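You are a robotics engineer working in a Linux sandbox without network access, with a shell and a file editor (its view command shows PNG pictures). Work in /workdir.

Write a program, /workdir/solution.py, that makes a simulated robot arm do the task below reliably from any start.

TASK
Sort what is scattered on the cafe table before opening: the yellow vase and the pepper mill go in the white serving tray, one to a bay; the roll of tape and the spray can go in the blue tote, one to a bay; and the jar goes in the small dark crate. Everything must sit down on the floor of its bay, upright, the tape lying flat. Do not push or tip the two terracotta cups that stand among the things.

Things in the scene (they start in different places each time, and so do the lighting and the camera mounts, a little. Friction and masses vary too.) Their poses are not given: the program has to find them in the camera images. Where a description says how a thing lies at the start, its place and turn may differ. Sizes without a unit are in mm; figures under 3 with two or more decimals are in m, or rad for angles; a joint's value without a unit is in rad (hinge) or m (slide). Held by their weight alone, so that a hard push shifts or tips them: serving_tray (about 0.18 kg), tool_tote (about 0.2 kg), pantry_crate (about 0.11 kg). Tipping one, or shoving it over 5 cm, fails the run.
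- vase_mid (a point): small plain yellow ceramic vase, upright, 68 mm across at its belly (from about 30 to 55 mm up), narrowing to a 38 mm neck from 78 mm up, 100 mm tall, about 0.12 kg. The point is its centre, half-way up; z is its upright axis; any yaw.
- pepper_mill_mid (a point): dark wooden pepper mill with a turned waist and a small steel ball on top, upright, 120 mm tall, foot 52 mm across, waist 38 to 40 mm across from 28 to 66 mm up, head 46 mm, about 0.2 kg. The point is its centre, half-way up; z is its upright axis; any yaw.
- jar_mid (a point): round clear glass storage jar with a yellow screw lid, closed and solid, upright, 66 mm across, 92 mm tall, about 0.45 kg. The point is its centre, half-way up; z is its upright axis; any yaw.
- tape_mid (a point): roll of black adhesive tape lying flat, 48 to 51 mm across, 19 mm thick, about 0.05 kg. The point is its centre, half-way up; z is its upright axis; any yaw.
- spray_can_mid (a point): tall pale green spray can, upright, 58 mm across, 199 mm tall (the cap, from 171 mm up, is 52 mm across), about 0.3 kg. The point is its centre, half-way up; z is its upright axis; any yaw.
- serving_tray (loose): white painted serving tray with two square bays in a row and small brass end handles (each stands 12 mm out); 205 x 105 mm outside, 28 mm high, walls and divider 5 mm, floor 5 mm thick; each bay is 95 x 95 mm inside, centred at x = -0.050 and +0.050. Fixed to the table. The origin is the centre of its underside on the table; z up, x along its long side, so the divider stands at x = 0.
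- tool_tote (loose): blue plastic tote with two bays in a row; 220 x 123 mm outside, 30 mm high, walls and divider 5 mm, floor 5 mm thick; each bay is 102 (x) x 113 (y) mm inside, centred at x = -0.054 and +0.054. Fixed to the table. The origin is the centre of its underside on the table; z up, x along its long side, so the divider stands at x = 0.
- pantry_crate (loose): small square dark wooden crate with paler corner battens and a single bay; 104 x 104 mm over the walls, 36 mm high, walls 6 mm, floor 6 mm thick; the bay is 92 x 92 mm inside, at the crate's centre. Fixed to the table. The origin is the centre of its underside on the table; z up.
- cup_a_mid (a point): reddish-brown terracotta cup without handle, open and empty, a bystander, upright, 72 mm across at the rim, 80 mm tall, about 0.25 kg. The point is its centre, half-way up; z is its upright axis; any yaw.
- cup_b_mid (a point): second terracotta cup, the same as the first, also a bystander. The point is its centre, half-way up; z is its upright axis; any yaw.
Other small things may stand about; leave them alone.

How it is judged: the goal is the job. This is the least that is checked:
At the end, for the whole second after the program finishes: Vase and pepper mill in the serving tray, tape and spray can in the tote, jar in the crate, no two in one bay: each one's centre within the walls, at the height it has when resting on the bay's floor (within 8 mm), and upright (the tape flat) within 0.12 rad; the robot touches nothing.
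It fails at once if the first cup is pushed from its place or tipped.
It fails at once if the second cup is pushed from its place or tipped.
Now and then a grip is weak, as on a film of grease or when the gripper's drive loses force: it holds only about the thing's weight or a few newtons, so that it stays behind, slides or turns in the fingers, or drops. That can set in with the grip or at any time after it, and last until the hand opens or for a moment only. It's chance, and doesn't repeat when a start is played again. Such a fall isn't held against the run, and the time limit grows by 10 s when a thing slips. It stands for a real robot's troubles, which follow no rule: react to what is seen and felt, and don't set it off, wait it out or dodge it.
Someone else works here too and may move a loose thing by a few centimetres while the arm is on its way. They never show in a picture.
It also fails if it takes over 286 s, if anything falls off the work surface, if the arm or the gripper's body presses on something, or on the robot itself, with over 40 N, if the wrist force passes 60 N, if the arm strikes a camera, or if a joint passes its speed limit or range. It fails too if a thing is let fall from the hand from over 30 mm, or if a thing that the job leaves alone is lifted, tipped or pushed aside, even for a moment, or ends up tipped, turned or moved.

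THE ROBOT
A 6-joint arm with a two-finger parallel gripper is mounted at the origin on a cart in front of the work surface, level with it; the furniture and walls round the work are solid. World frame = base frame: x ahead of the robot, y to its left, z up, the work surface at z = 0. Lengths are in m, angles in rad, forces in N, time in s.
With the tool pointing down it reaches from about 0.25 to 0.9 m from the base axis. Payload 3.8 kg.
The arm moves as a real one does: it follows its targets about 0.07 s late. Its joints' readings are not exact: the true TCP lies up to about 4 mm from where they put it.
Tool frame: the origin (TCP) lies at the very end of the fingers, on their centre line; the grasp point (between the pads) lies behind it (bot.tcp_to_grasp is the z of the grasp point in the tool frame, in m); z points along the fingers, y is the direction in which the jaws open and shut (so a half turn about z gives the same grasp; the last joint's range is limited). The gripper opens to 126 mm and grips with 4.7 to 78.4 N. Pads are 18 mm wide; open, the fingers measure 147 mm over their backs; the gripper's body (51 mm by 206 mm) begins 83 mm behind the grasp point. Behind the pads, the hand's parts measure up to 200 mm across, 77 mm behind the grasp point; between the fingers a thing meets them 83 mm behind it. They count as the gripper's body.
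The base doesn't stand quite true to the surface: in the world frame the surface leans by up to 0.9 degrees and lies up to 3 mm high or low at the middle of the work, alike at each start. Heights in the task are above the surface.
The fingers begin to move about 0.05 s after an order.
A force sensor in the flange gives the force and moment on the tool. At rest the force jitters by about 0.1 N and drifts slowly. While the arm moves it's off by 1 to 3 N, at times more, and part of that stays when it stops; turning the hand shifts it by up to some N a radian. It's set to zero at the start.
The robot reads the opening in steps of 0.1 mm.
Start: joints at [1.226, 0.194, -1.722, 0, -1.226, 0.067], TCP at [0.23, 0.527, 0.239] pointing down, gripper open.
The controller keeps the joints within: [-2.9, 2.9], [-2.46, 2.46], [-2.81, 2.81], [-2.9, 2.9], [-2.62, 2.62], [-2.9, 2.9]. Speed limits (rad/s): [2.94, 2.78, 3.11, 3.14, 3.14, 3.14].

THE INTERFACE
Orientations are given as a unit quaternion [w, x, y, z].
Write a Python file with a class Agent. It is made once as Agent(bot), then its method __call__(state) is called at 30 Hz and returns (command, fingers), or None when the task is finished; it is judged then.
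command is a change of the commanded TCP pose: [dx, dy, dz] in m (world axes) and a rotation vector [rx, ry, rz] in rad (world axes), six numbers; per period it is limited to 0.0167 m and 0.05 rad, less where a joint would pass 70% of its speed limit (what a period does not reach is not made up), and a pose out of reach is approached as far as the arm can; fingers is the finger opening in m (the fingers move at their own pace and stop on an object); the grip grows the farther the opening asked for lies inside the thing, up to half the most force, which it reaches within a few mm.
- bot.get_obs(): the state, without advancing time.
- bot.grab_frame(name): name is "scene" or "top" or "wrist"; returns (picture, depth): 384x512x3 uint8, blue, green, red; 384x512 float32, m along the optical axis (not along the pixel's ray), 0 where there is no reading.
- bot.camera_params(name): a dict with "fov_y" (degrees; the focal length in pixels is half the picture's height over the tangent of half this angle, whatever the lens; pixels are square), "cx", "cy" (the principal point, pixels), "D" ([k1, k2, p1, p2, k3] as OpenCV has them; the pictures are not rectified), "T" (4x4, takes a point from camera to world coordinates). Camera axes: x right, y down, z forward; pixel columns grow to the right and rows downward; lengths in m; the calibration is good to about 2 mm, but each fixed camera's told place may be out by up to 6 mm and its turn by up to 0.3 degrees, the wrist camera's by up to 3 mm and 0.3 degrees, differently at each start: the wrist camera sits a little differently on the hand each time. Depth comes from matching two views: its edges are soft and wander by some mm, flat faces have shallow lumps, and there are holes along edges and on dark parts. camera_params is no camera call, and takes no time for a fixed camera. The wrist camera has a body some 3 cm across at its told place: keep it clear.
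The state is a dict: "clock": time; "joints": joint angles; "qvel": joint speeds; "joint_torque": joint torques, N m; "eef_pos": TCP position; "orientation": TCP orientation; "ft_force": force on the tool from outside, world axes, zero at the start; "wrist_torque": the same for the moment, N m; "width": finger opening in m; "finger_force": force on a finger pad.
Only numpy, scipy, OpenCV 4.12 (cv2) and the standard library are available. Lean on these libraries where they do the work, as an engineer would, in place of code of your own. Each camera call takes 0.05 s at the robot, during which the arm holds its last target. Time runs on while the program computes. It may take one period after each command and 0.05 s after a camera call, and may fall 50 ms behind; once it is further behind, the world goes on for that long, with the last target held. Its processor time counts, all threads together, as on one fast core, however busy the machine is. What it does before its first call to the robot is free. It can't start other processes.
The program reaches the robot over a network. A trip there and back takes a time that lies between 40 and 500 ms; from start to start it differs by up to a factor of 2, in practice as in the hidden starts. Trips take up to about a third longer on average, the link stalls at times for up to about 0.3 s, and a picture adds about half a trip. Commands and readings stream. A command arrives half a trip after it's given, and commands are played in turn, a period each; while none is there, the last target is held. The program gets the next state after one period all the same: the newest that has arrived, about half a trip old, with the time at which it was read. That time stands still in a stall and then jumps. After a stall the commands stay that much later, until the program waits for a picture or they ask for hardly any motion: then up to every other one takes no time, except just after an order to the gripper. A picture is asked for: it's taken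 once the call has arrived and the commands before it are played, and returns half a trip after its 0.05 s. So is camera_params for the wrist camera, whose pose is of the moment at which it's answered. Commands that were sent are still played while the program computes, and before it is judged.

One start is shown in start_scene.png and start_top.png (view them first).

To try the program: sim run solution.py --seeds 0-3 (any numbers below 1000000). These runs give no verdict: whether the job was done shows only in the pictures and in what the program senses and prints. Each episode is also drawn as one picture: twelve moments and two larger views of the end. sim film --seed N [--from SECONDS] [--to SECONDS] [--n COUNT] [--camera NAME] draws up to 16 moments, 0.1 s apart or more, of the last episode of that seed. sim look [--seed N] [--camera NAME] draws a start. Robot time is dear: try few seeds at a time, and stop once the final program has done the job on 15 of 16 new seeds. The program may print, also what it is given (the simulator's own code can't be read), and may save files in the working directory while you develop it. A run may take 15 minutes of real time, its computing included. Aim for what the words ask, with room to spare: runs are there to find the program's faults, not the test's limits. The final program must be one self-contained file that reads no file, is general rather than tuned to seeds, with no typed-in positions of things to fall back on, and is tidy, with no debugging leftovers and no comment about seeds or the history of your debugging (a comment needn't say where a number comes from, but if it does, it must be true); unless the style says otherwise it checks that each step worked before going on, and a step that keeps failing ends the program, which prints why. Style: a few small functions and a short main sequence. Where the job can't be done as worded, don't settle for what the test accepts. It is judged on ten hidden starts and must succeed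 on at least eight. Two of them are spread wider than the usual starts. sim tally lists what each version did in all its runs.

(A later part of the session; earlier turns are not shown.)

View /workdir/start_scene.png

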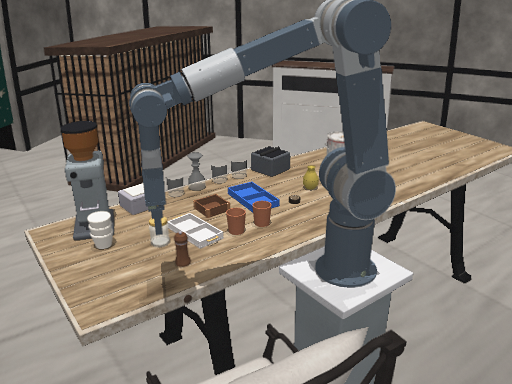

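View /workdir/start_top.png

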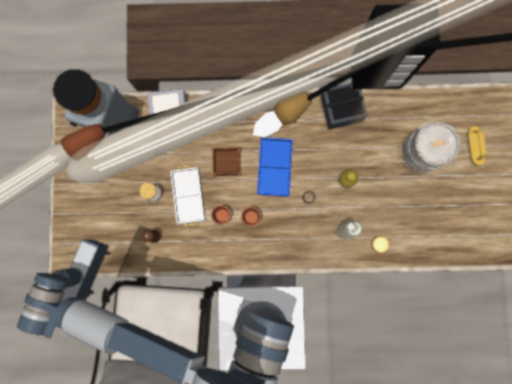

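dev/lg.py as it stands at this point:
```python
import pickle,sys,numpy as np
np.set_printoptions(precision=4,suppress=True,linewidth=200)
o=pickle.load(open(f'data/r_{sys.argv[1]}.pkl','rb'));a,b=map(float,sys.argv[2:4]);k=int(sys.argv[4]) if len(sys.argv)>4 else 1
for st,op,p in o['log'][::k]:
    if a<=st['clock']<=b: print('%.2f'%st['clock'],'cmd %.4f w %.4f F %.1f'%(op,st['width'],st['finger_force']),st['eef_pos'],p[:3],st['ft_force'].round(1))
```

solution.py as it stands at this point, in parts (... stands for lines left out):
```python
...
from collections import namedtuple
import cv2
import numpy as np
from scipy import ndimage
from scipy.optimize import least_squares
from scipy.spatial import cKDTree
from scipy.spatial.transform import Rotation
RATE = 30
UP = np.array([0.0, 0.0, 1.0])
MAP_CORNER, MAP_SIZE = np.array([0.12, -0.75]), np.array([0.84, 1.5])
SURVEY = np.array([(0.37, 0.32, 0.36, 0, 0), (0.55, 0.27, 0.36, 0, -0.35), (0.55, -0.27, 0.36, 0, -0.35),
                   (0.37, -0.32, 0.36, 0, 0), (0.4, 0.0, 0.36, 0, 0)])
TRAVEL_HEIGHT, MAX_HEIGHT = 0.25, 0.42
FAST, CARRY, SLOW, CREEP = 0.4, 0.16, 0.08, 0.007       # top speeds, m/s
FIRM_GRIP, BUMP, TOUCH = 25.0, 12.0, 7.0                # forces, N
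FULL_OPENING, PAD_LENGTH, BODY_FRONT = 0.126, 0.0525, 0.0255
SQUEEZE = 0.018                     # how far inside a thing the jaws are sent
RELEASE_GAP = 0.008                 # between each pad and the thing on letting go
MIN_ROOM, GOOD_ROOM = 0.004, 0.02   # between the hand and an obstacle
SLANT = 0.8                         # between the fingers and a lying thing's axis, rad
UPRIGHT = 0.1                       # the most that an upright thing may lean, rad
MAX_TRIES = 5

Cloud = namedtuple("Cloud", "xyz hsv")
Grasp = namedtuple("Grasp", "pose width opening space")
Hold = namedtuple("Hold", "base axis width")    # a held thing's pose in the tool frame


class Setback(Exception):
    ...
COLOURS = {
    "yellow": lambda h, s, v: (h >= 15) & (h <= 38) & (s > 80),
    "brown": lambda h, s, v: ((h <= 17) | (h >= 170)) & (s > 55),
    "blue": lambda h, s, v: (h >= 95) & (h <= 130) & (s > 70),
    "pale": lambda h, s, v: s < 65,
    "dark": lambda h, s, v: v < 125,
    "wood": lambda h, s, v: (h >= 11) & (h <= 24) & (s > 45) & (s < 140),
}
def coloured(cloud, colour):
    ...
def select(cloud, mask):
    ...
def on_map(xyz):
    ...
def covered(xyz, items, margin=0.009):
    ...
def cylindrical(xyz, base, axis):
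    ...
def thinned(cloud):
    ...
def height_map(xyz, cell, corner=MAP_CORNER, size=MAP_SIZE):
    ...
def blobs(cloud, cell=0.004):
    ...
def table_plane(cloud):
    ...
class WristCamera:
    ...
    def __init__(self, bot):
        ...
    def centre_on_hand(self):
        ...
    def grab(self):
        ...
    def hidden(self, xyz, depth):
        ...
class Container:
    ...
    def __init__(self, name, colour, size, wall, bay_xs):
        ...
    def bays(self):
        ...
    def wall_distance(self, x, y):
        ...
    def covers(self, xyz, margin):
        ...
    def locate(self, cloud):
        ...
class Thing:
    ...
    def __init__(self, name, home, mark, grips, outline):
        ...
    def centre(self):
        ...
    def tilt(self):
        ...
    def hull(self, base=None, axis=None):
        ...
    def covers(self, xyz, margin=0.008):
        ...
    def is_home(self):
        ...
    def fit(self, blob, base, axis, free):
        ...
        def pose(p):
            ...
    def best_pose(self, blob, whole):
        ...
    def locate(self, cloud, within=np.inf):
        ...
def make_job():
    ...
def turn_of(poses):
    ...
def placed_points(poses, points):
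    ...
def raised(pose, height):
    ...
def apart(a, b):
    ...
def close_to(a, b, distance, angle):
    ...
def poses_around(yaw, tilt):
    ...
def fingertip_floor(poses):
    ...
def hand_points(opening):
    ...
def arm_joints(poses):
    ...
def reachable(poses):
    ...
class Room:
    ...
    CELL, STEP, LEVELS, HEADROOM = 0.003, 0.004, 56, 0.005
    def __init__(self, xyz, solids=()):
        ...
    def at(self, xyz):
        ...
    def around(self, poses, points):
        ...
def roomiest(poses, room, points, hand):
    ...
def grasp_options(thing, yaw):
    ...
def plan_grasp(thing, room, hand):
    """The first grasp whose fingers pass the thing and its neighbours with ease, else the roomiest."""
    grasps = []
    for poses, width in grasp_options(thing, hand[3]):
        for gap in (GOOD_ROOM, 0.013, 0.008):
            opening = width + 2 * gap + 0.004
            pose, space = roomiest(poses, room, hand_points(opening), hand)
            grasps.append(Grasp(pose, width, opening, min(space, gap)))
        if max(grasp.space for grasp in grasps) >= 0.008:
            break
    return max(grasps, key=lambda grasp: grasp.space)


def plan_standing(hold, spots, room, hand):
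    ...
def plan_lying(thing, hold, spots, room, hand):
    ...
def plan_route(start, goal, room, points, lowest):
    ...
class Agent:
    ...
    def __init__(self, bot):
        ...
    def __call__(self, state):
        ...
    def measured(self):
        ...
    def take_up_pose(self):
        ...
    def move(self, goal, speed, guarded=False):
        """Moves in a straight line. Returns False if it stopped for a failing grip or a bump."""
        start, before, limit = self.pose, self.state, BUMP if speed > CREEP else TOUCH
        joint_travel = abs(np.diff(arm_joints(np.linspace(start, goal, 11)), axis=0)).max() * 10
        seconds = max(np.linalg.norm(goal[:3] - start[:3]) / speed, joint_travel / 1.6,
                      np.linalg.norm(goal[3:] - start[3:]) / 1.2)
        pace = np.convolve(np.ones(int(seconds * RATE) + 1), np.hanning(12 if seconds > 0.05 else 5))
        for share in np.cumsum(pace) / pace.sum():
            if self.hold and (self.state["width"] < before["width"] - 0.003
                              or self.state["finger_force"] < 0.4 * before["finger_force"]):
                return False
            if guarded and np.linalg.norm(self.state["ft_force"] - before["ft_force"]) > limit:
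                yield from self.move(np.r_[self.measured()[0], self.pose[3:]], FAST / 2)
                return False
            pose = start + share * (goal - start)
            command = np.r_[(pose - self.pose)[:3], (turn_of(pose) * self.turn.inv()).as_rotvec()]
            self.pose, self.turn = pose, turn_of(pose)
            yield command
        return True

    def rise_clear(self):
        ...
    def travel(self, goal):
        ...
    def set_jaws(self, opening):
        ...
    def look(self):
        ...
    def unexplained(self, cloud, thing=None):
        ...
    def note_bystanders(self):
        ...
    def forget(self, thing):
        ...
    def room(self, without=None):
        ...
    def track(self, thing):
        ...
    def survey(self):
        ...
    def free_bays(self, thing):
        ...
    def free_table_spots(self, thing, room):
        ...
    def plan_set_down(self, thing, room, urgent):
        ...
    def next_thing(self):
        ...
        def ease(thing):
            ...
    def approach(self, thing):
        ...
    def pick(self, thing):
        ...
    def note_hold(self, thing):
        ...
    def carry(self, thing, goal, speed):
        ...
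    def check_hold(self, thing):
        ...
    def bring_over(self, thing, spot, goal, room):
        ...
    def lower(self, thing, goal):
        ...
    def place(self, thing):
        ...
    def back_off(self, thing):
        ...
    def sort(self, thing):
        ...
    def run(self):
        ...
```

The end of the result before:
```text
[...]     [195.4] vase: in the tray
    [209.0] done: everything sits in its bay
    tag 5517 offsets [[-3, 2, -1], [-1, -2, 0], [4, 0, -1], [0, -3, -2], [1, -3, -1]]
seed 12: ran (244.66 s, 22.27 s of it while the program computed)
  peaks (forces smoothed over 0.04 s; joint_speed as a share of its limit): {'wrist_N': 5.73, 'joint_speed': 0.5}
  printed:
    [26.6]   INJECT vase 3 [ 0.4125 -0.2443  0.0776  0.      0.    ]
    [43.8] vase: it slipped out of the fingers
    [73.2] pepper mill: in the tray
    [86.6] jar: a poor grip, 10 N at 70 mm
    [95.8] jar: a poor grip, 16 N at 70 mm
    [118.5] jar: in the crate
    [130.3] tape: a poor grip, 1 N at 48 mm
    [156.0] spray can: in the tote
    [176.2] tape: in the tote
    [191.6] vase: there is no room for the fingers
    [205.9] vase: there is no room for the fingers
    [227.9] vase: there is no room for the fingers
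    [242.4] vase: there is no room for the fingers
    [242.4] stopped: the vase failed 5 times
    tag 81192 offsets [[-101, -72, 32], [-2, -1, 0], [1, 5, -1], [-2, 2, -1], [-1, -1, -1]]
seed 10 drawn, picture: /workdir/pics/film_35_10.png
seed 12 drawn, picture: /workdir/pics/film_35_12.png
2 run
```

```bash
cd /workdir; python3 dev/lg.py 5517 75.5 78 | awk '$5<0.08' | head -24; echo; python3 dev/lg.py 81192 81.5 84.5 | awk '$5<0.08' | head -24; echo;  python3 dev/lg.py 13897 21.5 24 | awk '$5<0.075' | head -24; awk -F'[][]' '$2>176' data/r_81192.txt | cut -c1-250
```

View /workdir/pics/film_35_12.png

```text
76.90 cmd 0.0480 w 0.0783 F 0.0 [ 0.4096 -0.1513  0.0433] [ 0.4098 -0.1514  0.0399] [1.  1.5 0.2]
76.93 cmd 0.0480 w 0.0709 F 1.7 [ 0.4096 -0.1513  0.0433] [ 0.4098 -0.1514  0.0399] [ 0.6  1.2 -0.3]
76.97 cmd 0.0480 w 0.0689 F 39.2 [ 0.4096 -0.1512  0.0434] [ 0.4098 -0.1514  0.0399] [0.4 0.8 2.3]
77.01 cmd 0.0480 w 0.0689 F 39.2 [ 0.4096 -0.1512  0.0433] [ 0.4098 -0.1514  0.0399] [0.8 0.7 2. ]
77.03 cmd 0.0480 w 0.0689 F 39.2 [ 0.4096 -0.1512  0.0434] [ 0.4098 -0.1514  0.0399] [0.8 0.9 1.9]
77.04 cmd 0.0480 w 0.0689 F 39.2 [ 0.4096 -0.1512  0.0433] [ 0.4098 -0.1514  0.0399] [0.6 1.  2. ]
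77.08 cmd 0.0480 w 0.0689 F 39.2 [ 0.4096 -0.1512  0.0433] [ 0.4098 -0.1514  0.0399] [0.4 0.9 2.3]
77.14 cmd 0.0480 w 0.0689 F 32.8 [ 0.4096 -0.1512  0.0433] [ 0.4098 -0.1514  0.0399] [1.3 1.  0.7]
77.17 cmd 0.0480 w 0.0690 F 24.0 [ 0.4096 -0.1512  0.0433] [ 0.4098 -0.1514  0.0399] [0.8 1.  0.4]
77.20 cmd 0.0480 w 0.0691 F 22.5 [ 0.4096 -0.1512  0.0433] [ 0.4098 -0.1514  0.0399] [0.9 1.2 0.4]
77.23 cmd 0.1100 w 0.0691 F 21.9 [ 0.4096 -0.1512  0.0433] [ 0.4098 -0.1514  0.0399] [0.8 1.1 0.2]
77.28 cmd 0.1100 w 0.0691 F 21.8 [ 0.4096 -0.1512  0.0433] [ 0.4098 -0.1514  0.0399] [0.7 1.2 0.4]
77.31 cmd 0.1100 w 0.0691 F 21.8 [ 0.4096 -0.1512  0.0433] [ 0.4098 -0.1514  0.0399] [0.7 0.9 0.3]
77.33 cmd 0.1100 w 0.0691 F 21.8 [ 0.4096 -0.1512  0.0433] [ 0.4098 -0.1514  0.0399] [0.9 1.1 0.4]
77.35 cmd 0.1100 w 0.0691 F 21.8 [ 0.4096 -0.1512  0.0433] [ 0.4098 -0.1514  0.0399] [0.9 1.  0.3]
77.38 cmd 0.1100 w 0.0691 F 21.8 [ 0.4096 -0.1512  0.0433] [ 0.4098 -0.1514  0.0399] [0.9 1.1 0.2]
77.40 cmd 0.1100 w 0.0691 F 21.8 [ 0.4096 -0.1512  0.0433] [ 0.4098 -0.1514  0.0399] [0.8 1.2 0.4]
77.42 cmd 0.1100 w 0.0691 F 21.8 [ 0.4096 -0.1512  0.0433] [ 0.4098 -0.1514  0.0399] [0.8 1.  0.4]
77.45 cmd 0.1100 w 0.0691 F 21.8 [ 0.4096 -0.1512  0.0433] [ 0.4098 -0.1514  0.0399] [0.8 1.1 0.3]
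77.54 cmd 0.1100 w 0.0691 F 21.8 [ 0.4096 -0.1512  0.0433] [ 0.4098 -0.1514  0.0399] [0.8 1.  0.3]
77.58 cmd 0.1100 w 0.0691 F 21.8 [ 0.4096 -0.1512  0.0433] [ 0.4098 -0.1514  0.0399] [0.8 1.1 0.5]
77.61 cmd 0.1100 w 0.0691 F 21.8 [ 0.4096 -0.1512  0.0433] [ 0.4098 -0.1514  0.0399] [1.  1.1 0.3]
77.62 cmd 0.1100 w 0.0691 F 21.8 [ 0.4096 -0.1512  0.0433] [ 0.4098 -0.1514  0.0399] [1.  1.1 0.3]
77.64 cmd 0.1100 w 0.0691 F 21.8 [ 0.4096 -0.1512  0.0433] [ 0.4098 -0.1514  0.0399] [1.  1.1 0.5]

82.94 cmd 0.0480 w 0.0783 F 0.0 [0.4913 0.4221 0.0458] [0.4919 0.4225 0.0397] [-0.4  1.3  0.7]
82.94 cmd 0.0480 w 0.0783 F 0.0 [0.4913 0.4221 0.0458] [0.4919 0.4225 0.0397] [-0.4  1.3  0.7]
82.97 cmd 0.0480 w 0.0709 F 2.8 [0.4914 0.4222 0.0458] [0.4919 0.4225 0.0397] [-1.2  0.9  1.2]
83.01 cmd 0.0480 w 0.0694 F 39.2 [0.4914 0.4221 0.0458] [0.4919 0.4225 0.0397] [-1.   0.   1.1]
83.08 cmd 0.0480 w 0.0694 F 39.2 [0.4914 0.4222 0.0458] [0.4919 0.4225 0.0397] [-0.7  1.2  0.4]
83.11 cmd 0.0480 w 0.0694 F 39.2 [0.4914 0.4222 0.0458] [0.4919 0.4225 0.0397] [-0.7  1.1  0.3]
83.14 cmd 0.0480 w 0.0694 F 39.2 [0.4914 0.4222 0.0458] [0.4919 0.4225 0.0397] [-0.4  0.9  0.4]
83.17 cmd 0.0480 w 0.0694 F 39.2 [0.4914 0.4222 0.0458] [0.4919 0.4225 0.0397] [-0.7  1.1  0.3]
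83.20 cmd 0.0480 w 0.0696 F 21.9 [0.4914 0.4222 0.0458] [0.4919 0.4225 0.0397] [-0.7  1.7  0.2]
83.23 cmd 0.0480 w 0.0699 F 12.1 [0.4914 0.4222 0.0458] [0.4919 0.4225 0.0397] [-0.7  1.6  0.1]
83.28 cmd 0.0480 w 0.0699 F 10.3 [0.4914 0.4222 0.0458] [0.4919 0.4225 0.0397] [-0.8  1.5  0.1]
83.31 cmd 0.0480 w 0.0699 F 10.1 [0.4914 0.4222 0.0458] [0.4919 0.4225 0.0397] [-0.7  1.4  0. ]
83.34 cmd 0.0480 w 0.0699 F 10.0 [0.4914 0.4222 0.0458] [0.4919 0.4225 0.0397] [-0.7  1.4 -0. ]
83.38 cmd 0.0480 w 0.0699 F 10.0 [0.4914 0.4222 0.0458] [0.4919 0.4225 0.0397] [-0.7  1.5 -0. ]
83.41 cmd 0.0480 w 0.0699 F 10.0 [0.4914 0.4222 0.0458] [0.4919 0.4225 0.0397] [-0.5  1.5 -0. ]
83.45 cmd 0.0480 w 0.0699 F 10.0 [0.4914 0.4222 0.0458] [0.4919 0.4225 0.0397] [-0.5  1.4 -0. ]
83.48 cmd 0.1100 w 0.0699 F 10.0 [0.4914 0.4222 0.0458] [0.4919 0.4225 0.0397] [-0.7  1.5  0. ]
83.51 cmd 0.1100 w 0.0699 F 10.0 [0.4914 0.4222 0.0458] [0.4919 0.4225 0.0397] [-0.7  1.4  0. ]
83.54 cmd 0.1100 w 0.0699 F 10.0 [0.4914 0.4222 0.0458] [0.4919 0.4225 0.0397] [-0.8  1.8  0.2]
83.58 cmd 0.1100 w 0.0699 F 10.0 [0.4914 0.4222 0.0458] [0.4919 0.4225 0.0397] [-0.6  1.6  0.1]
83.61 cmd 0.1100 w 0.0699 F 10.0 [0.4914 0.4222 0.0458] [0.4919 0.4225 0.0397] [-0.8  1.7  0.1]
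83.64 cmd 0.1100 w 0.0699 F 10.0 [0.4914 0.4222 0.0458] [0.4919 0.4225 0.0397] [-0.8  1.5  0.1]
83.65 cmd 0.1100 w 0.0699 F 10.0 [0.4914 0.4222 0.0458] [0.4919 0.4225 0.0397] [-0.5  1.4  0.1]
83.68 cmd 0.1100 w 0.0699 F 10.0 [0.4914 0.4222 0.0458] [0.4919 0.4225 0.0397] [-0.6  1.5  0.1]

22.48 cmd 0.0460 w 0.0708 F 0.0 [ 0.4823 -0.4804  0.0335] [ 0.4825 -0.481   0.0333] [ 1.  -1.7  1.2]
22.52 cmd 0.0460 w 0.0622 F 39.4 [ 0.4823 -0.4804  0.0335] [ 0.4825 -0.481   0.0333] [ 2.1 -4.3  1.6]
22.57 cmd 0.0460 w 0.0618 F 37.8 [ 0.4823 -0.4804  0.0335] [ 0.4825 -0.481   0.0333] [ 0.9 -1.7  0.8]
22.60 cmd 0.0460 w 0.0618 F 37.8 [ 0.4823 -0.4804  0.0335] [ 0.4825 -0.481   0.0333] [ 1.1 -2.3  0.2]
22.61 cmd 0.0460 w 0.0618 F 37.8 [ 0.4823 -0.4804  0.0335] [ 0.4825 -0.481   0.0333] [ 1.1 -1.8  0.2]
22.64 cmd 0.0460 w 0.0618 F 37.8 [ 0.4822 -0.4804  0.0335] [ 0.4825 -0.481   0.0333] [ 1.  -2.   0.3]
22.68 cmd 0.0460 w 0.0618 F 37.8 [ 0.4823 -0.4804  0.0335] [ 0.4825 -0.481   0.0333] [ 0.9 -2.   0.3]
22.71 cmd 0.0460 w 0.0609 F 40.0 [ 0.4823 -0.4805  0.0336] [ 0.4825 -0.481   0.0333] [-0.3 -3.9  8.5]
22.76 cmd 0.0460 w 0.0611 F 14.5 [ 0.4821 -0.4807  0.0337] [ 0.4825 -0.481   0.0333] [ 0.6 -0.9  2.1]
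22.79 cmd 0.0460 w 0.0611 F 13.0 [ 0.4822 -0.4807  0.0338] [ 0.4825 -0.481   0.0333] [ 0.6 -1.   2.8]
22.80 cmd 0.0460 w 0.0611 F 12.9 [ 0.4822 -0.4808  0.0338] [ 0.4825 -0.481   0.0333] [ 1.  -1.2  2.7]
22.83 cmd 0.0460 w 0.0612 F 12.7 [ 0.4822 -0.4807  0.0338] [ 0.4825 -0.481   0.0333] [ 0.5 -1.5  2.7]
22.90 cmd 0.0460 w 0.0611 F 12.6 [ 0.4822 -0.4808  0.0339] [ 0.4825 -0.481   0.0333] [ 0.5 -1.3  2.1]
22.93 cmd 0.0460 w 0.0611 F 12.6 [ 0.4822 -0.4808  0.0339] [ 0.4825 -0.481   0.0333] [ 0.5 -1.4  2.3]
22.96 cmd 0.0460 w 0.0611 F 12.6 [ 0.4822 -0.4808  0.034 ] [ 0.4825 -0.481   0.0333] [ 0.5 -1.2  2.2]
22.99 cmd 0.1080 w 0.0611 F 12.6 [ 0.4822 -0.4808  0.034 ] [ 0.4825 -0.481   0.0333] [ 0.6 -1.2  2.1]
23.02 cmd 0.1080 w 0.0611 F 12.6 [ 0.4822 -0.4808  0.034 ] [ 0.4825 -0.481   0.0333] [ 0.4 -1.1  2. ]
23.05 cmd 0.1080 w 0.0611 F 12.6 [ 0.4822 -0.4808  0.034 ] [ 0.4825 -0.481   0.0333] [ 0.5 -1.1  1.9]
23.08 cmd 0.1080 w 0.0611 F 12.6 [ 0.4822 -0.4808  0.034 ] [ 0.4825 -0.481   0.0333] [ 0.4 -1.2  2.1]
23.12 cmd 0.1080 w 0.0611 F 12.6 [ 0.4822 -0.4808  0.034 ] [ 0.4825 -0.481   0.0333] [ 0.5 -1.1  2.1]
23.16 cmd 0.1080 w 0.0611 F 12.6 [ 0.4822 -0.4808  0.034 ] [ 0.4825 -0.481   0.0333] [ 0.5 -1.1  2.1]
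23.19 cmd 0.1080 w 0.0611 F 12.6 [ 0.4822 -0.4808  0.034 ] [ 0.4825 -0.481   0.0333] [ 0.6 -1.1  2.1]
23.23 cmd 0.1080 w 0.0611 F 12.6 [ 0.4822 -0.4808  0.034 ] [ 0.4825 -0.481   0.0333] [ 0.6 -1.2  2.1]
23.24 cmd 0.1080 w 0.0611 F 12.6 [ 0.4822 -0.4808  0.034 ] [ 0.4825 -0.481   0.0333] [ 0.5 -1.4  2.4]
[176.2] track 47 tape True base [ 0.6039 -0.0116  0.0042] d [ 0.4 -0.1 -2.8] tilt 0.00 [(0.98, 539)] home d [ 3. -1.] pose [ 0.6033 -0.0112  0.0753 -0.8727 -0.    ] w 0.0630 F 0.0 gnd 0.0041
[178.5] track 48 vase True base [ 0.3934 -0.2154  0.0381] d [-1.8  4.8  0.9] tilt 1.80 [(0.97, 198)] home d [ 1. -1.] pose [ 0.6033 -0.0112  0.1137 -0.8727 -0.    ] w 0.0630 F 0.0 gnd 0.0043
[193.9] track 54 vase True base [ 0.3951 -0.2209  0.0378] d [-0.9 -0.3  0.5] tilt 1.81 [(0.91, 1429)] home d [-1.  1.] pose [0.4    0.     0.3626 0.     0.    ] w 0.0630 F 0.0 gnd 0.0053
[212.2] track 60 vase True base [ 0.3959 -0.2211  0.0378] d [0.8 0.1 0. ] tilt 1.81 [(0.95, 2171)] home d [-1.  1.] pose [ 0.3956 -0.145   0.0986 -1.578  -0.6607] w 0.0561 F 0.0 gnd 0.0016
[214.0] track 61 vase True base [ 0.3957 -0.221   0.0378] d [-0.1  0.1 -0. ] tilt 1.81 [(0.94, 2108)] home d [-1. -1.] pose [ 0.3956 -0.145   0.1144 -1.578  -0.6607] w 0.0561 F 0.0 gnd 0.0016
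[230.3] track 67 vase True base [ 0.3957 -0.2208  0.0373] d [-0.3 -0.7  0.4] tilt 1.80 [(0.9, 1463)] home d [-1. -1.] pose [0.4    0.     0.3627 0.     0.    ] w 0.0561 F 0.0 gnd 0.0053
[242.4] final [('vase', array([ 0.3971, -0.2212,  0.037 ]), np.float64(1.8)), ('pepper mill', array([ 0.5956, -0.1598,  0.005 ]), np.float64(0.0)), ('jar', array([0.6403, 0.1361, 0.0055]), np.float64(0.0)), ('tape', array([ 0.604 , -0.0163,  0.004 ])
```

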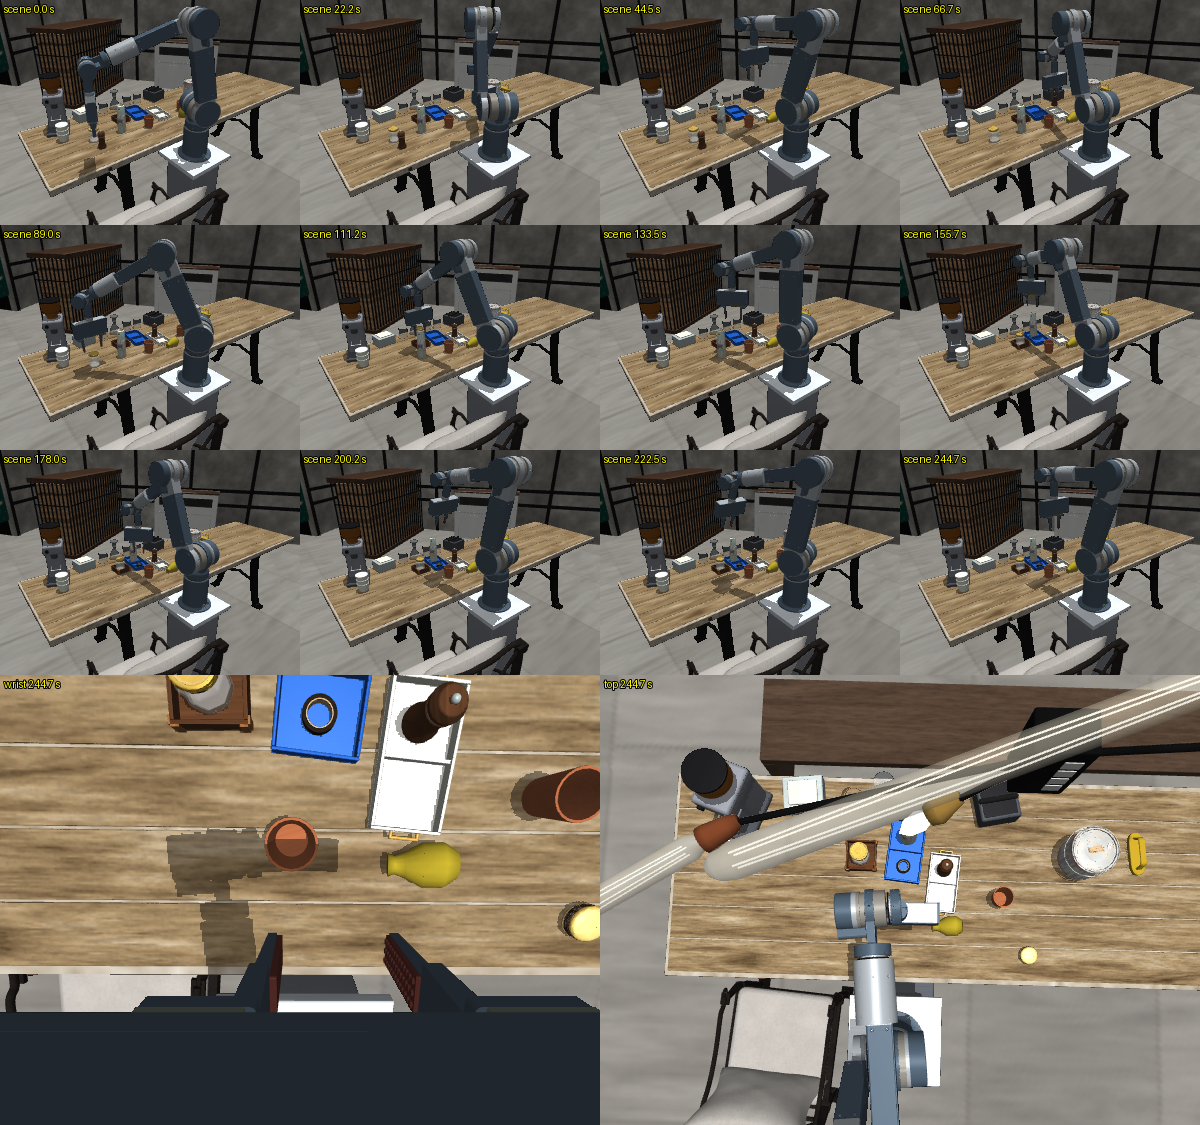

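```bash
cd /workdir; sed -i 's/for gap in (GOOD_ROOM, 0.013, 0.008):/for gap in (GOOD_ROOM, 0.013, 0.008, MIN_ROOM):/; s/< 0.4 \* before\["finger_force"\]/< 0.7 * before["finger_force"]/; s/^MAX_TRIES = 5/MAX_TRIES = 7/' solution.py; rm -f data/r_5517* data/r_13897* data/r_37416*; sim run solution.py --seeds 100-107
```

```text
seed 100: ran (157.24 s, 12.43 s of it while the program computed)
  peaks (forces smoothed over 0.04 s; joint_speed as a share of its limit): {'wrist_N': 5.24, 'joint_speed': 0.42}
  printed:
    vase: in the tray
    pepper mill: in the tray
    jar: a poor grip, 15 N at 66 mm
    jar: in the crate
    tape: in the tote
    spray can: in the tote
    done: everything sits in its bay
seed 101: ran (152.12 s, 11.46 s of it while the program computed)
  peaks (forces smoothed over 0.04 s; joint_speed as a share of its limit): {'wrist_N': 4.97, 'joint_speed': 0.4}
  printed:
    vase: in the tray
    pepper mill: in the tray
    jar: in the crate
    tape: in the tote
    spray can: in the tote
    done: everything sits in its bay
seed 102: ran (160.58 s, 12.97 s of it while the program computed)
  peaks (forces smoothed over 0.04 s; joint_speed as a share of its limit): {'wrist_N': 5.56, 'joint_speed': 0.51}; upsets: ['vase was moved 26 mm at 17.6 s']
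  printed:
    vase: in the tray
    pepper mill: in the tray
    jar: in the crate
    tape: in the tote
    spray can: in the tote
    done: everything sits in its bay
seed 103: ran (163.0 s, 12.72 s of it while the program computed)
  peaks (forces smoothed over 0.04 s; joint_speed as a share of its limit): {'wrist_N': 5.95, 'joint_speed': 0.37}; upsets: ['vase was moved 18 mm at 17.8 s']
  printed:
    vase: in the tray
    pepper mill: in the tray
    jar: in the crate
    tape: a poor grip, 22 N at 47 mm
    tape: in the tote
    spray can: in the tote
    done: everything sits in its bay
seed 104: ran (141.66 s, 11.59 s of it while the program computed)
  peaks (forces smoothed over 0.04 s; joint_speed as a share of its limit): {'wrist_N': 5.12, 'joint_speed': 0.5}
  printed:
    vase: in the tray
    pepper mill: in the tray
    jar: in the crate
    tape: in the tote
    spray can: in the tote
    done: everything sits in its bay
seed 105: ran (142.19 s, 11.4 s of it while the program computed)
  peaks (forces smoothed over 0.04 s; joint_speed as a share of its limit): {'wrist_N': 4.73, 'joint_speed': 0.51}; upsets: ['vase was moved 29 mm at 16.1 s']
  printed:
    vase: in the tray
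    pepper mill: in the tray
    jar: in the crate
    tape: in the tote
    spray can: in the tote
    done: everything sits in its bay
seed 106: ran (150.05 s, 12.18 s of it while the program computed)
  peaks (forces smoothed over 0.04 s; joint_speed as a share of its limit): {'wrist_N': 6.92, 'joint_speed': 0.41}
  printed:
    vase: in the tray
    pepper mill: in the tray
    jar: in the crate
    tape: in the tote
    spray can: in the tote
    done: everything sits in its bay
seed 107: ran (174.02 s, 13.37 s of it while the program computed)
  peaks (forces smoothed over 0.04 s; joint_speed as a share of its limit): {'wrist_N': 5.13, 'joint_speed': 0.51}
  printed:
    vase: in the tray
    pepper mill: in the tray
    jar: a poor grip, 18 N at 66 mm
    jar: in the crate
    tape: in the tote
    spray can: in the tote
    done: everything sits in its bay
seed 100 drawn, picture: /workdir/pics/film_43_100.png
seed 101 drawn, picture: /workdir/pics/film_43_101.png
seed 102 drawn, picture: /workdir/pics/film_43_102.png
seed 103 drawn, picture: /workdir/pics/film_43_103.png
seed 104 drawn, picture: /workdir/pics/film_43_104.png
seed 105 drawn, picture: /workdir/pics/film_43_105.png
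seed 106 drawn, picture: /workdir/pics/film_43_106.png
seed 107 drawn, picture: /workdir/pics/film_43_107.png
8 run
```

```bash
cd /workdir; sim run solution.py --seeds 108-115; sim tally | tail -8; python3 -c "
import cv2,numpy as np,glob
I=[cv2.imread(glob.glob('pics/film_*_%d.png'%i)[0])[675:] for i in range(100,116)]
I=[np.hstack([cv2.resize(i[:330,:600],(545,300)),cv2.resize(i[110:310,760:1040],(420,300))]) for i in I]
for k in (0,1): cv2.imwrite(f'/tmp/e{k}.png',np.vstack([np.hstack(I[8*k+2*j:8*k+2*j+2]) for j in range(4)]))"
```

View /tmp/e0.png

View /tmp/e1.png

```text
seed 108: ran (186.82 s, 13.78 s of it while the program computed)
  peaks (forces smoothed over 0.04 s; joint_speed as a share of its limit): {'wrist_N': 6.37, 'joint_speed': 0.44}; upsets: ['vase was moved 27 mm at 18.0 s']
  printed:
    vase: in the tray
    pepper mill: in the tray
    jar: in the crate
    tape: in the tote
    spray can: in the tote
    done: everything sits in its bay
seed 109: ran (164.1 s, 11.82 s of it while the program computed)
  peaks (forces smoothed over 0.04 s; joint_speed as a share of its limit): {'wrist_N': 4.84, 'joint_speed': 0.47}
  printed:
    vase: in the tray
    pepper mill: in the tray
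    jar: in the crate
    tape: in the tote
    spray can: in the tote
    done: everything sits in its bay
seed 110: ran (166.13 s, 11.64 s of it while the program computed)
  peaks (forces smoothed over 0.04 s; joint_speed as a share of its limit): {'wrist_N': 9.42, 'joint_speed': 0.49}
  printed:
    vase: in the tray
    pepper mill: in the tray
    jar: in the crate
    tape: in the tote
    spray can: a poor grip, 19 N at 52 mm
    spray can: in the tote
    done: everything sits in its bay
seed 111: ran (148.32 s, 11.31 s of it while the program computed)
  peaks (forces smoothed over 0.04 s; joint_speed as a share of its limit): {'wrist_N': 4.86, 'joint_speed': 0.49}
  printed:
    vase: in the tray
    pepper mill: in the tray
    jar: in the crate
    tape: in the tote
    spray can: in the tote
    done: everything sits in its bay
seed 112: ran (168.78 s, 11.55 s of it while the program computed)
  peaks (forces smoothed over 0.04 s; joint_speed as a share of its limit): {'wrist_N': 6.23, 'joint_speed': 0.48}
  printed:
    vase: in the tray
    pepper mill: in the tray
    jar: in the crate
    tape: in the tote
    spray can: in the tote
    done: everything sits in its bay
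seed 113: ran (159.18 s, 12.4 s of it while the program computed)
  peaks (forces smoothed over 0.04 s; joint_speed as a share of its limit): {'wrist_N': 6.52, 'joint_speed': 0.34}
  printed:
    vase: in the tray
    pepper mill: in the tray
    jar: in the crate
    tape: in the tote
    spray can: in the tote
    done: everything sits in its bay
seed 114: ran (158.87 s, 11.38 s of it while the program computed)
  peaks (forces smoothed over 0.04 s; joint_speed as a share of its limit): {'wrist_N': 5.25, 'joint_speed': 0.48}
  printed:
    vase: in the tray
    pepper mill: in the tray
    jar: in the crate
    tape: in the tote
    spray can: in the tote
    done: everything sits in its bay
seed 115: ran (157.74 s, 11.78 s of it while the program computed)
  peaks (forces smoothed over 0.04 s; joint_speed as a share of its limit): {'wrist_N': 5.02, 'joint_speed': 0.33}
  printed:
    vase: in the tray
    pepper mill: in the tray
    jar: in the crate
    tape: in the tote
    spray can: in the tote
    done: everything sits in its bay
seed 108 drawn, picture: /workdir/pics/film_51_108.png
seed 109 drawn, picture: /workdir/pics/film_51_109.png
seed 110 drawn, picture: /workdir/pics/film_51_110.png
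seed 111 drawn, picture: /workdir/pics/film_51_111.png
seed 112 drawn, picture: /workdir/pics/film_51_112.png
seed 113 drawn, picture: /workdir/pics/film_51_113.png
seed 114 drawn, picture: /workdir/pics/film_51_114.png
seed 115 drawn, picture: /workdir/pics/film_51_115.png
8 run
version 9, dev/logged.py: 1 runs, on seeds 17; peak wrist force 65 N, highest fall 0 mm, largest shift of a thing to be left alone 0 mm
version 10, dev/logged.py: 1 runs, on seeds 17; peak wrist force 61 N, highest fall 0 mm, largest shift of a thing to be left alone 0 mm
version 11, dev/logged.py: 1 runs, on seeds 17; peak wrist force 45 N, highest fall 0 mm, largest shift of a thing to be left alone 0 mm
version 12, dev/logged.py: 2 runs, on seeds 15-16; peak wrist force 4 N, highest fall 0 mm, largest shift of a thing to be left alone 0 mm
version 13, dev/logged.py: 3 runs, on seeds 10,12-13; peak wrist force 48 N, highest fall 37 mm, largest shift of a thing to be left alone 0 mm
version 14, dev/logged.py: 2 runs, on seeds 15-16; peak wrist force 20 N, highest fall 38 mm, largest shift of a thing to be left alone 0 mm
version 15, dev/logged.py: 2 runs, on seeds 10,12; peak wrist force 6 N, highest fall 28 mm, largest shift of a thing to be left alone 0 mm
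version 16, solution.py as it stands: 16 runs, on seeds 100-115; peak wrist force 9 N, highest fall 1 mm, largest shift of a thing to be left alone 0 mm
```

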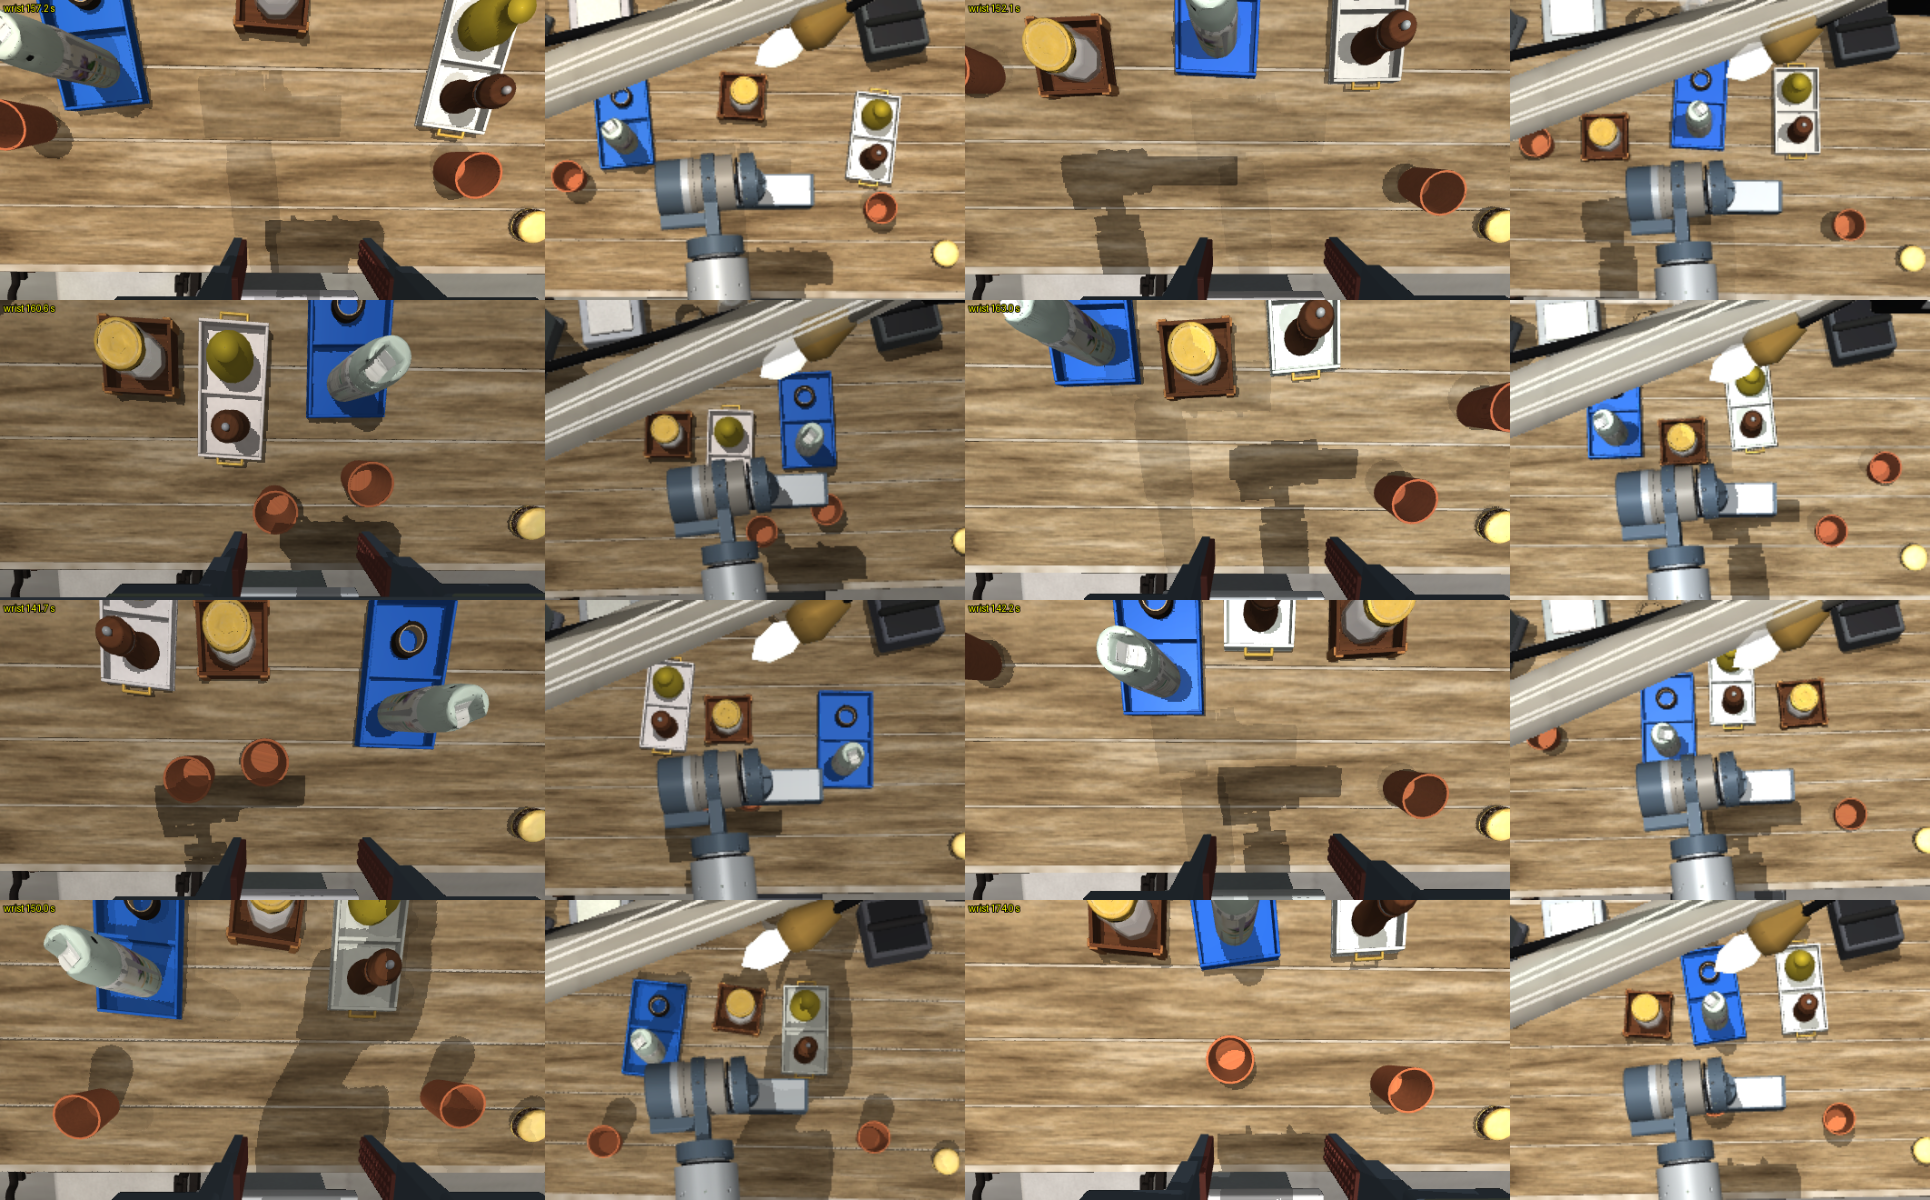

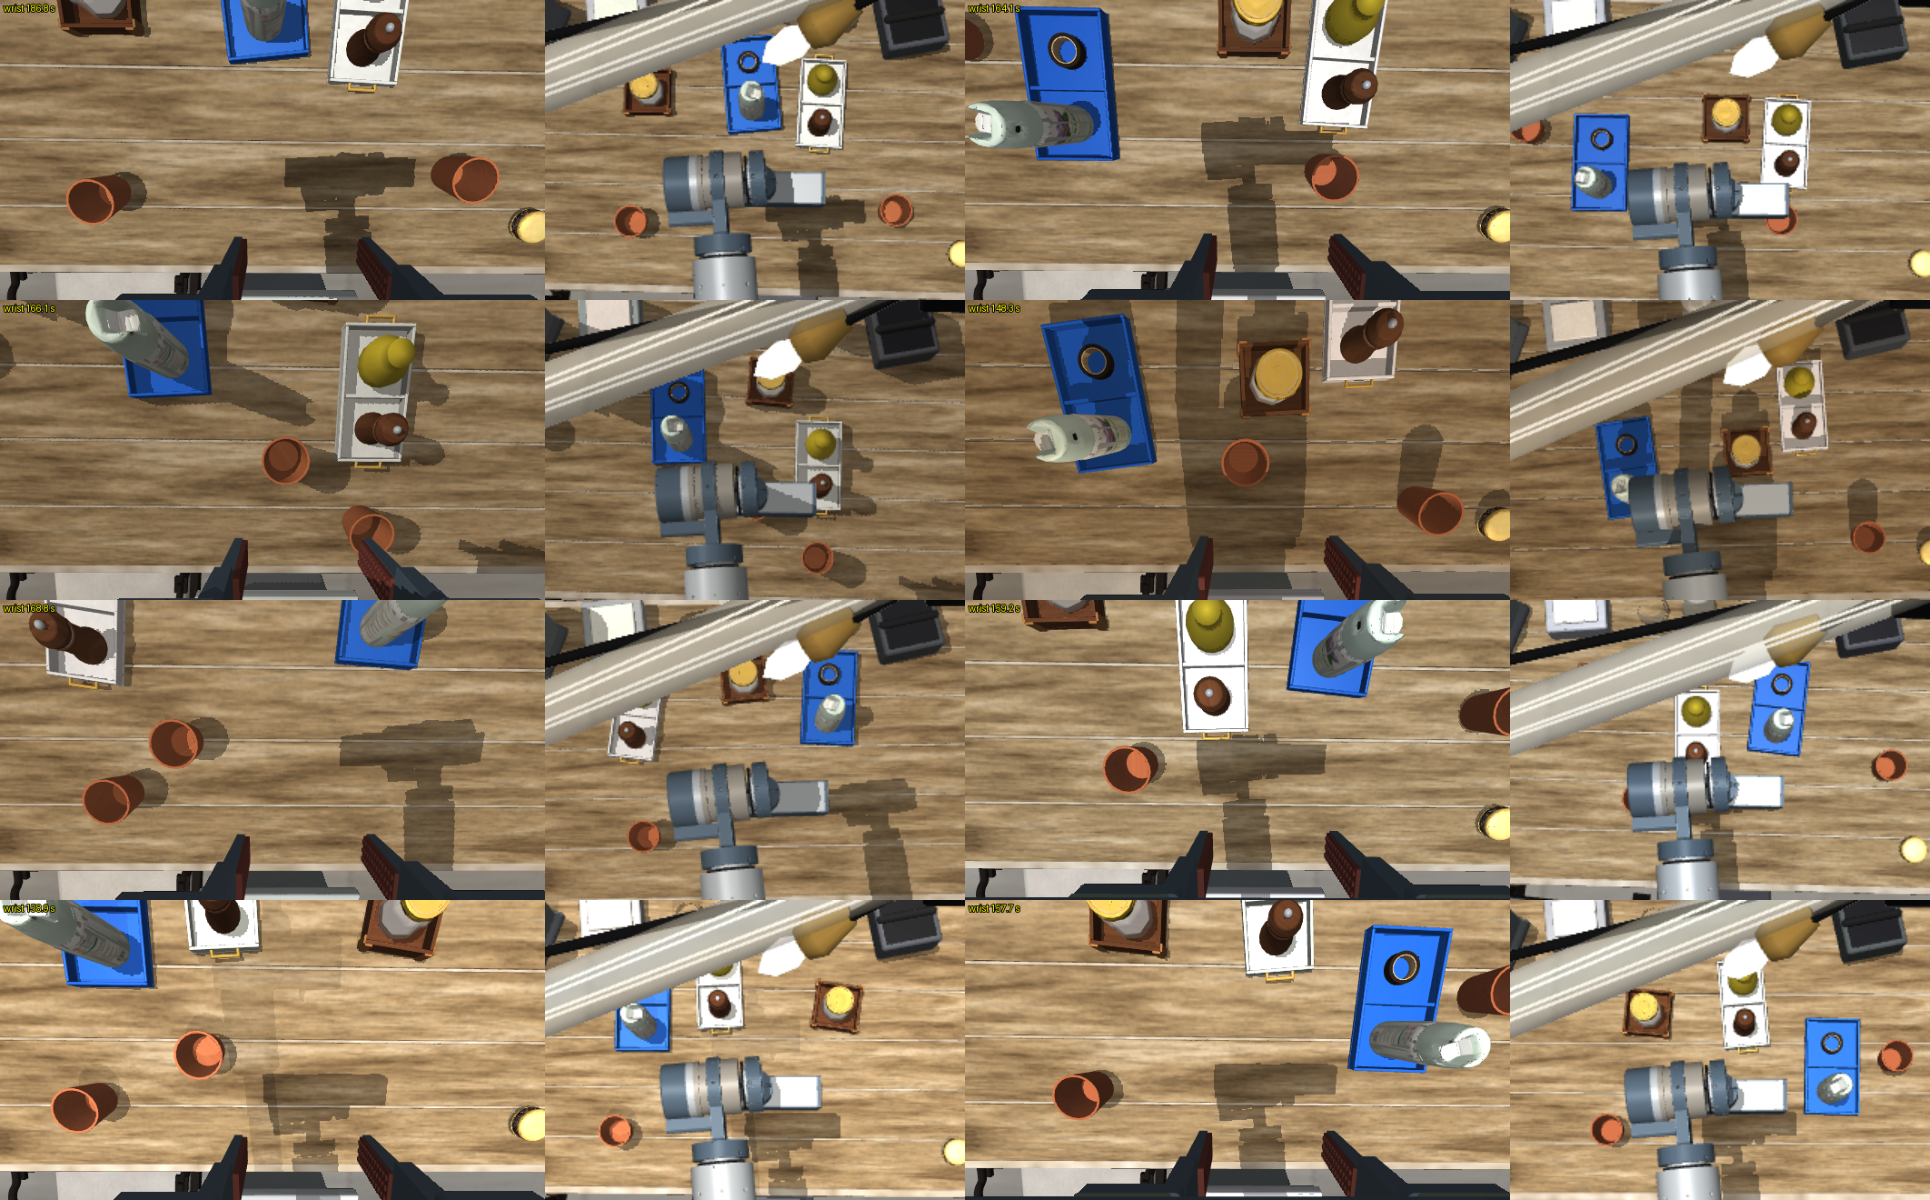

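```bash
cd /workdir; rm -rf data __pycache__ dev/__pycache__; wc -l solution.py; grep -n "open(\|pickle\|seed" solution.py; sim tally | tail -1
```

```text
832 solution.py
version 16, solution.py as it stands: 16 runs, on seeds 100-115; peak wrist force 9 N, highest fall 1 mm, largest shift of a thing to be left alone 0 mm
```

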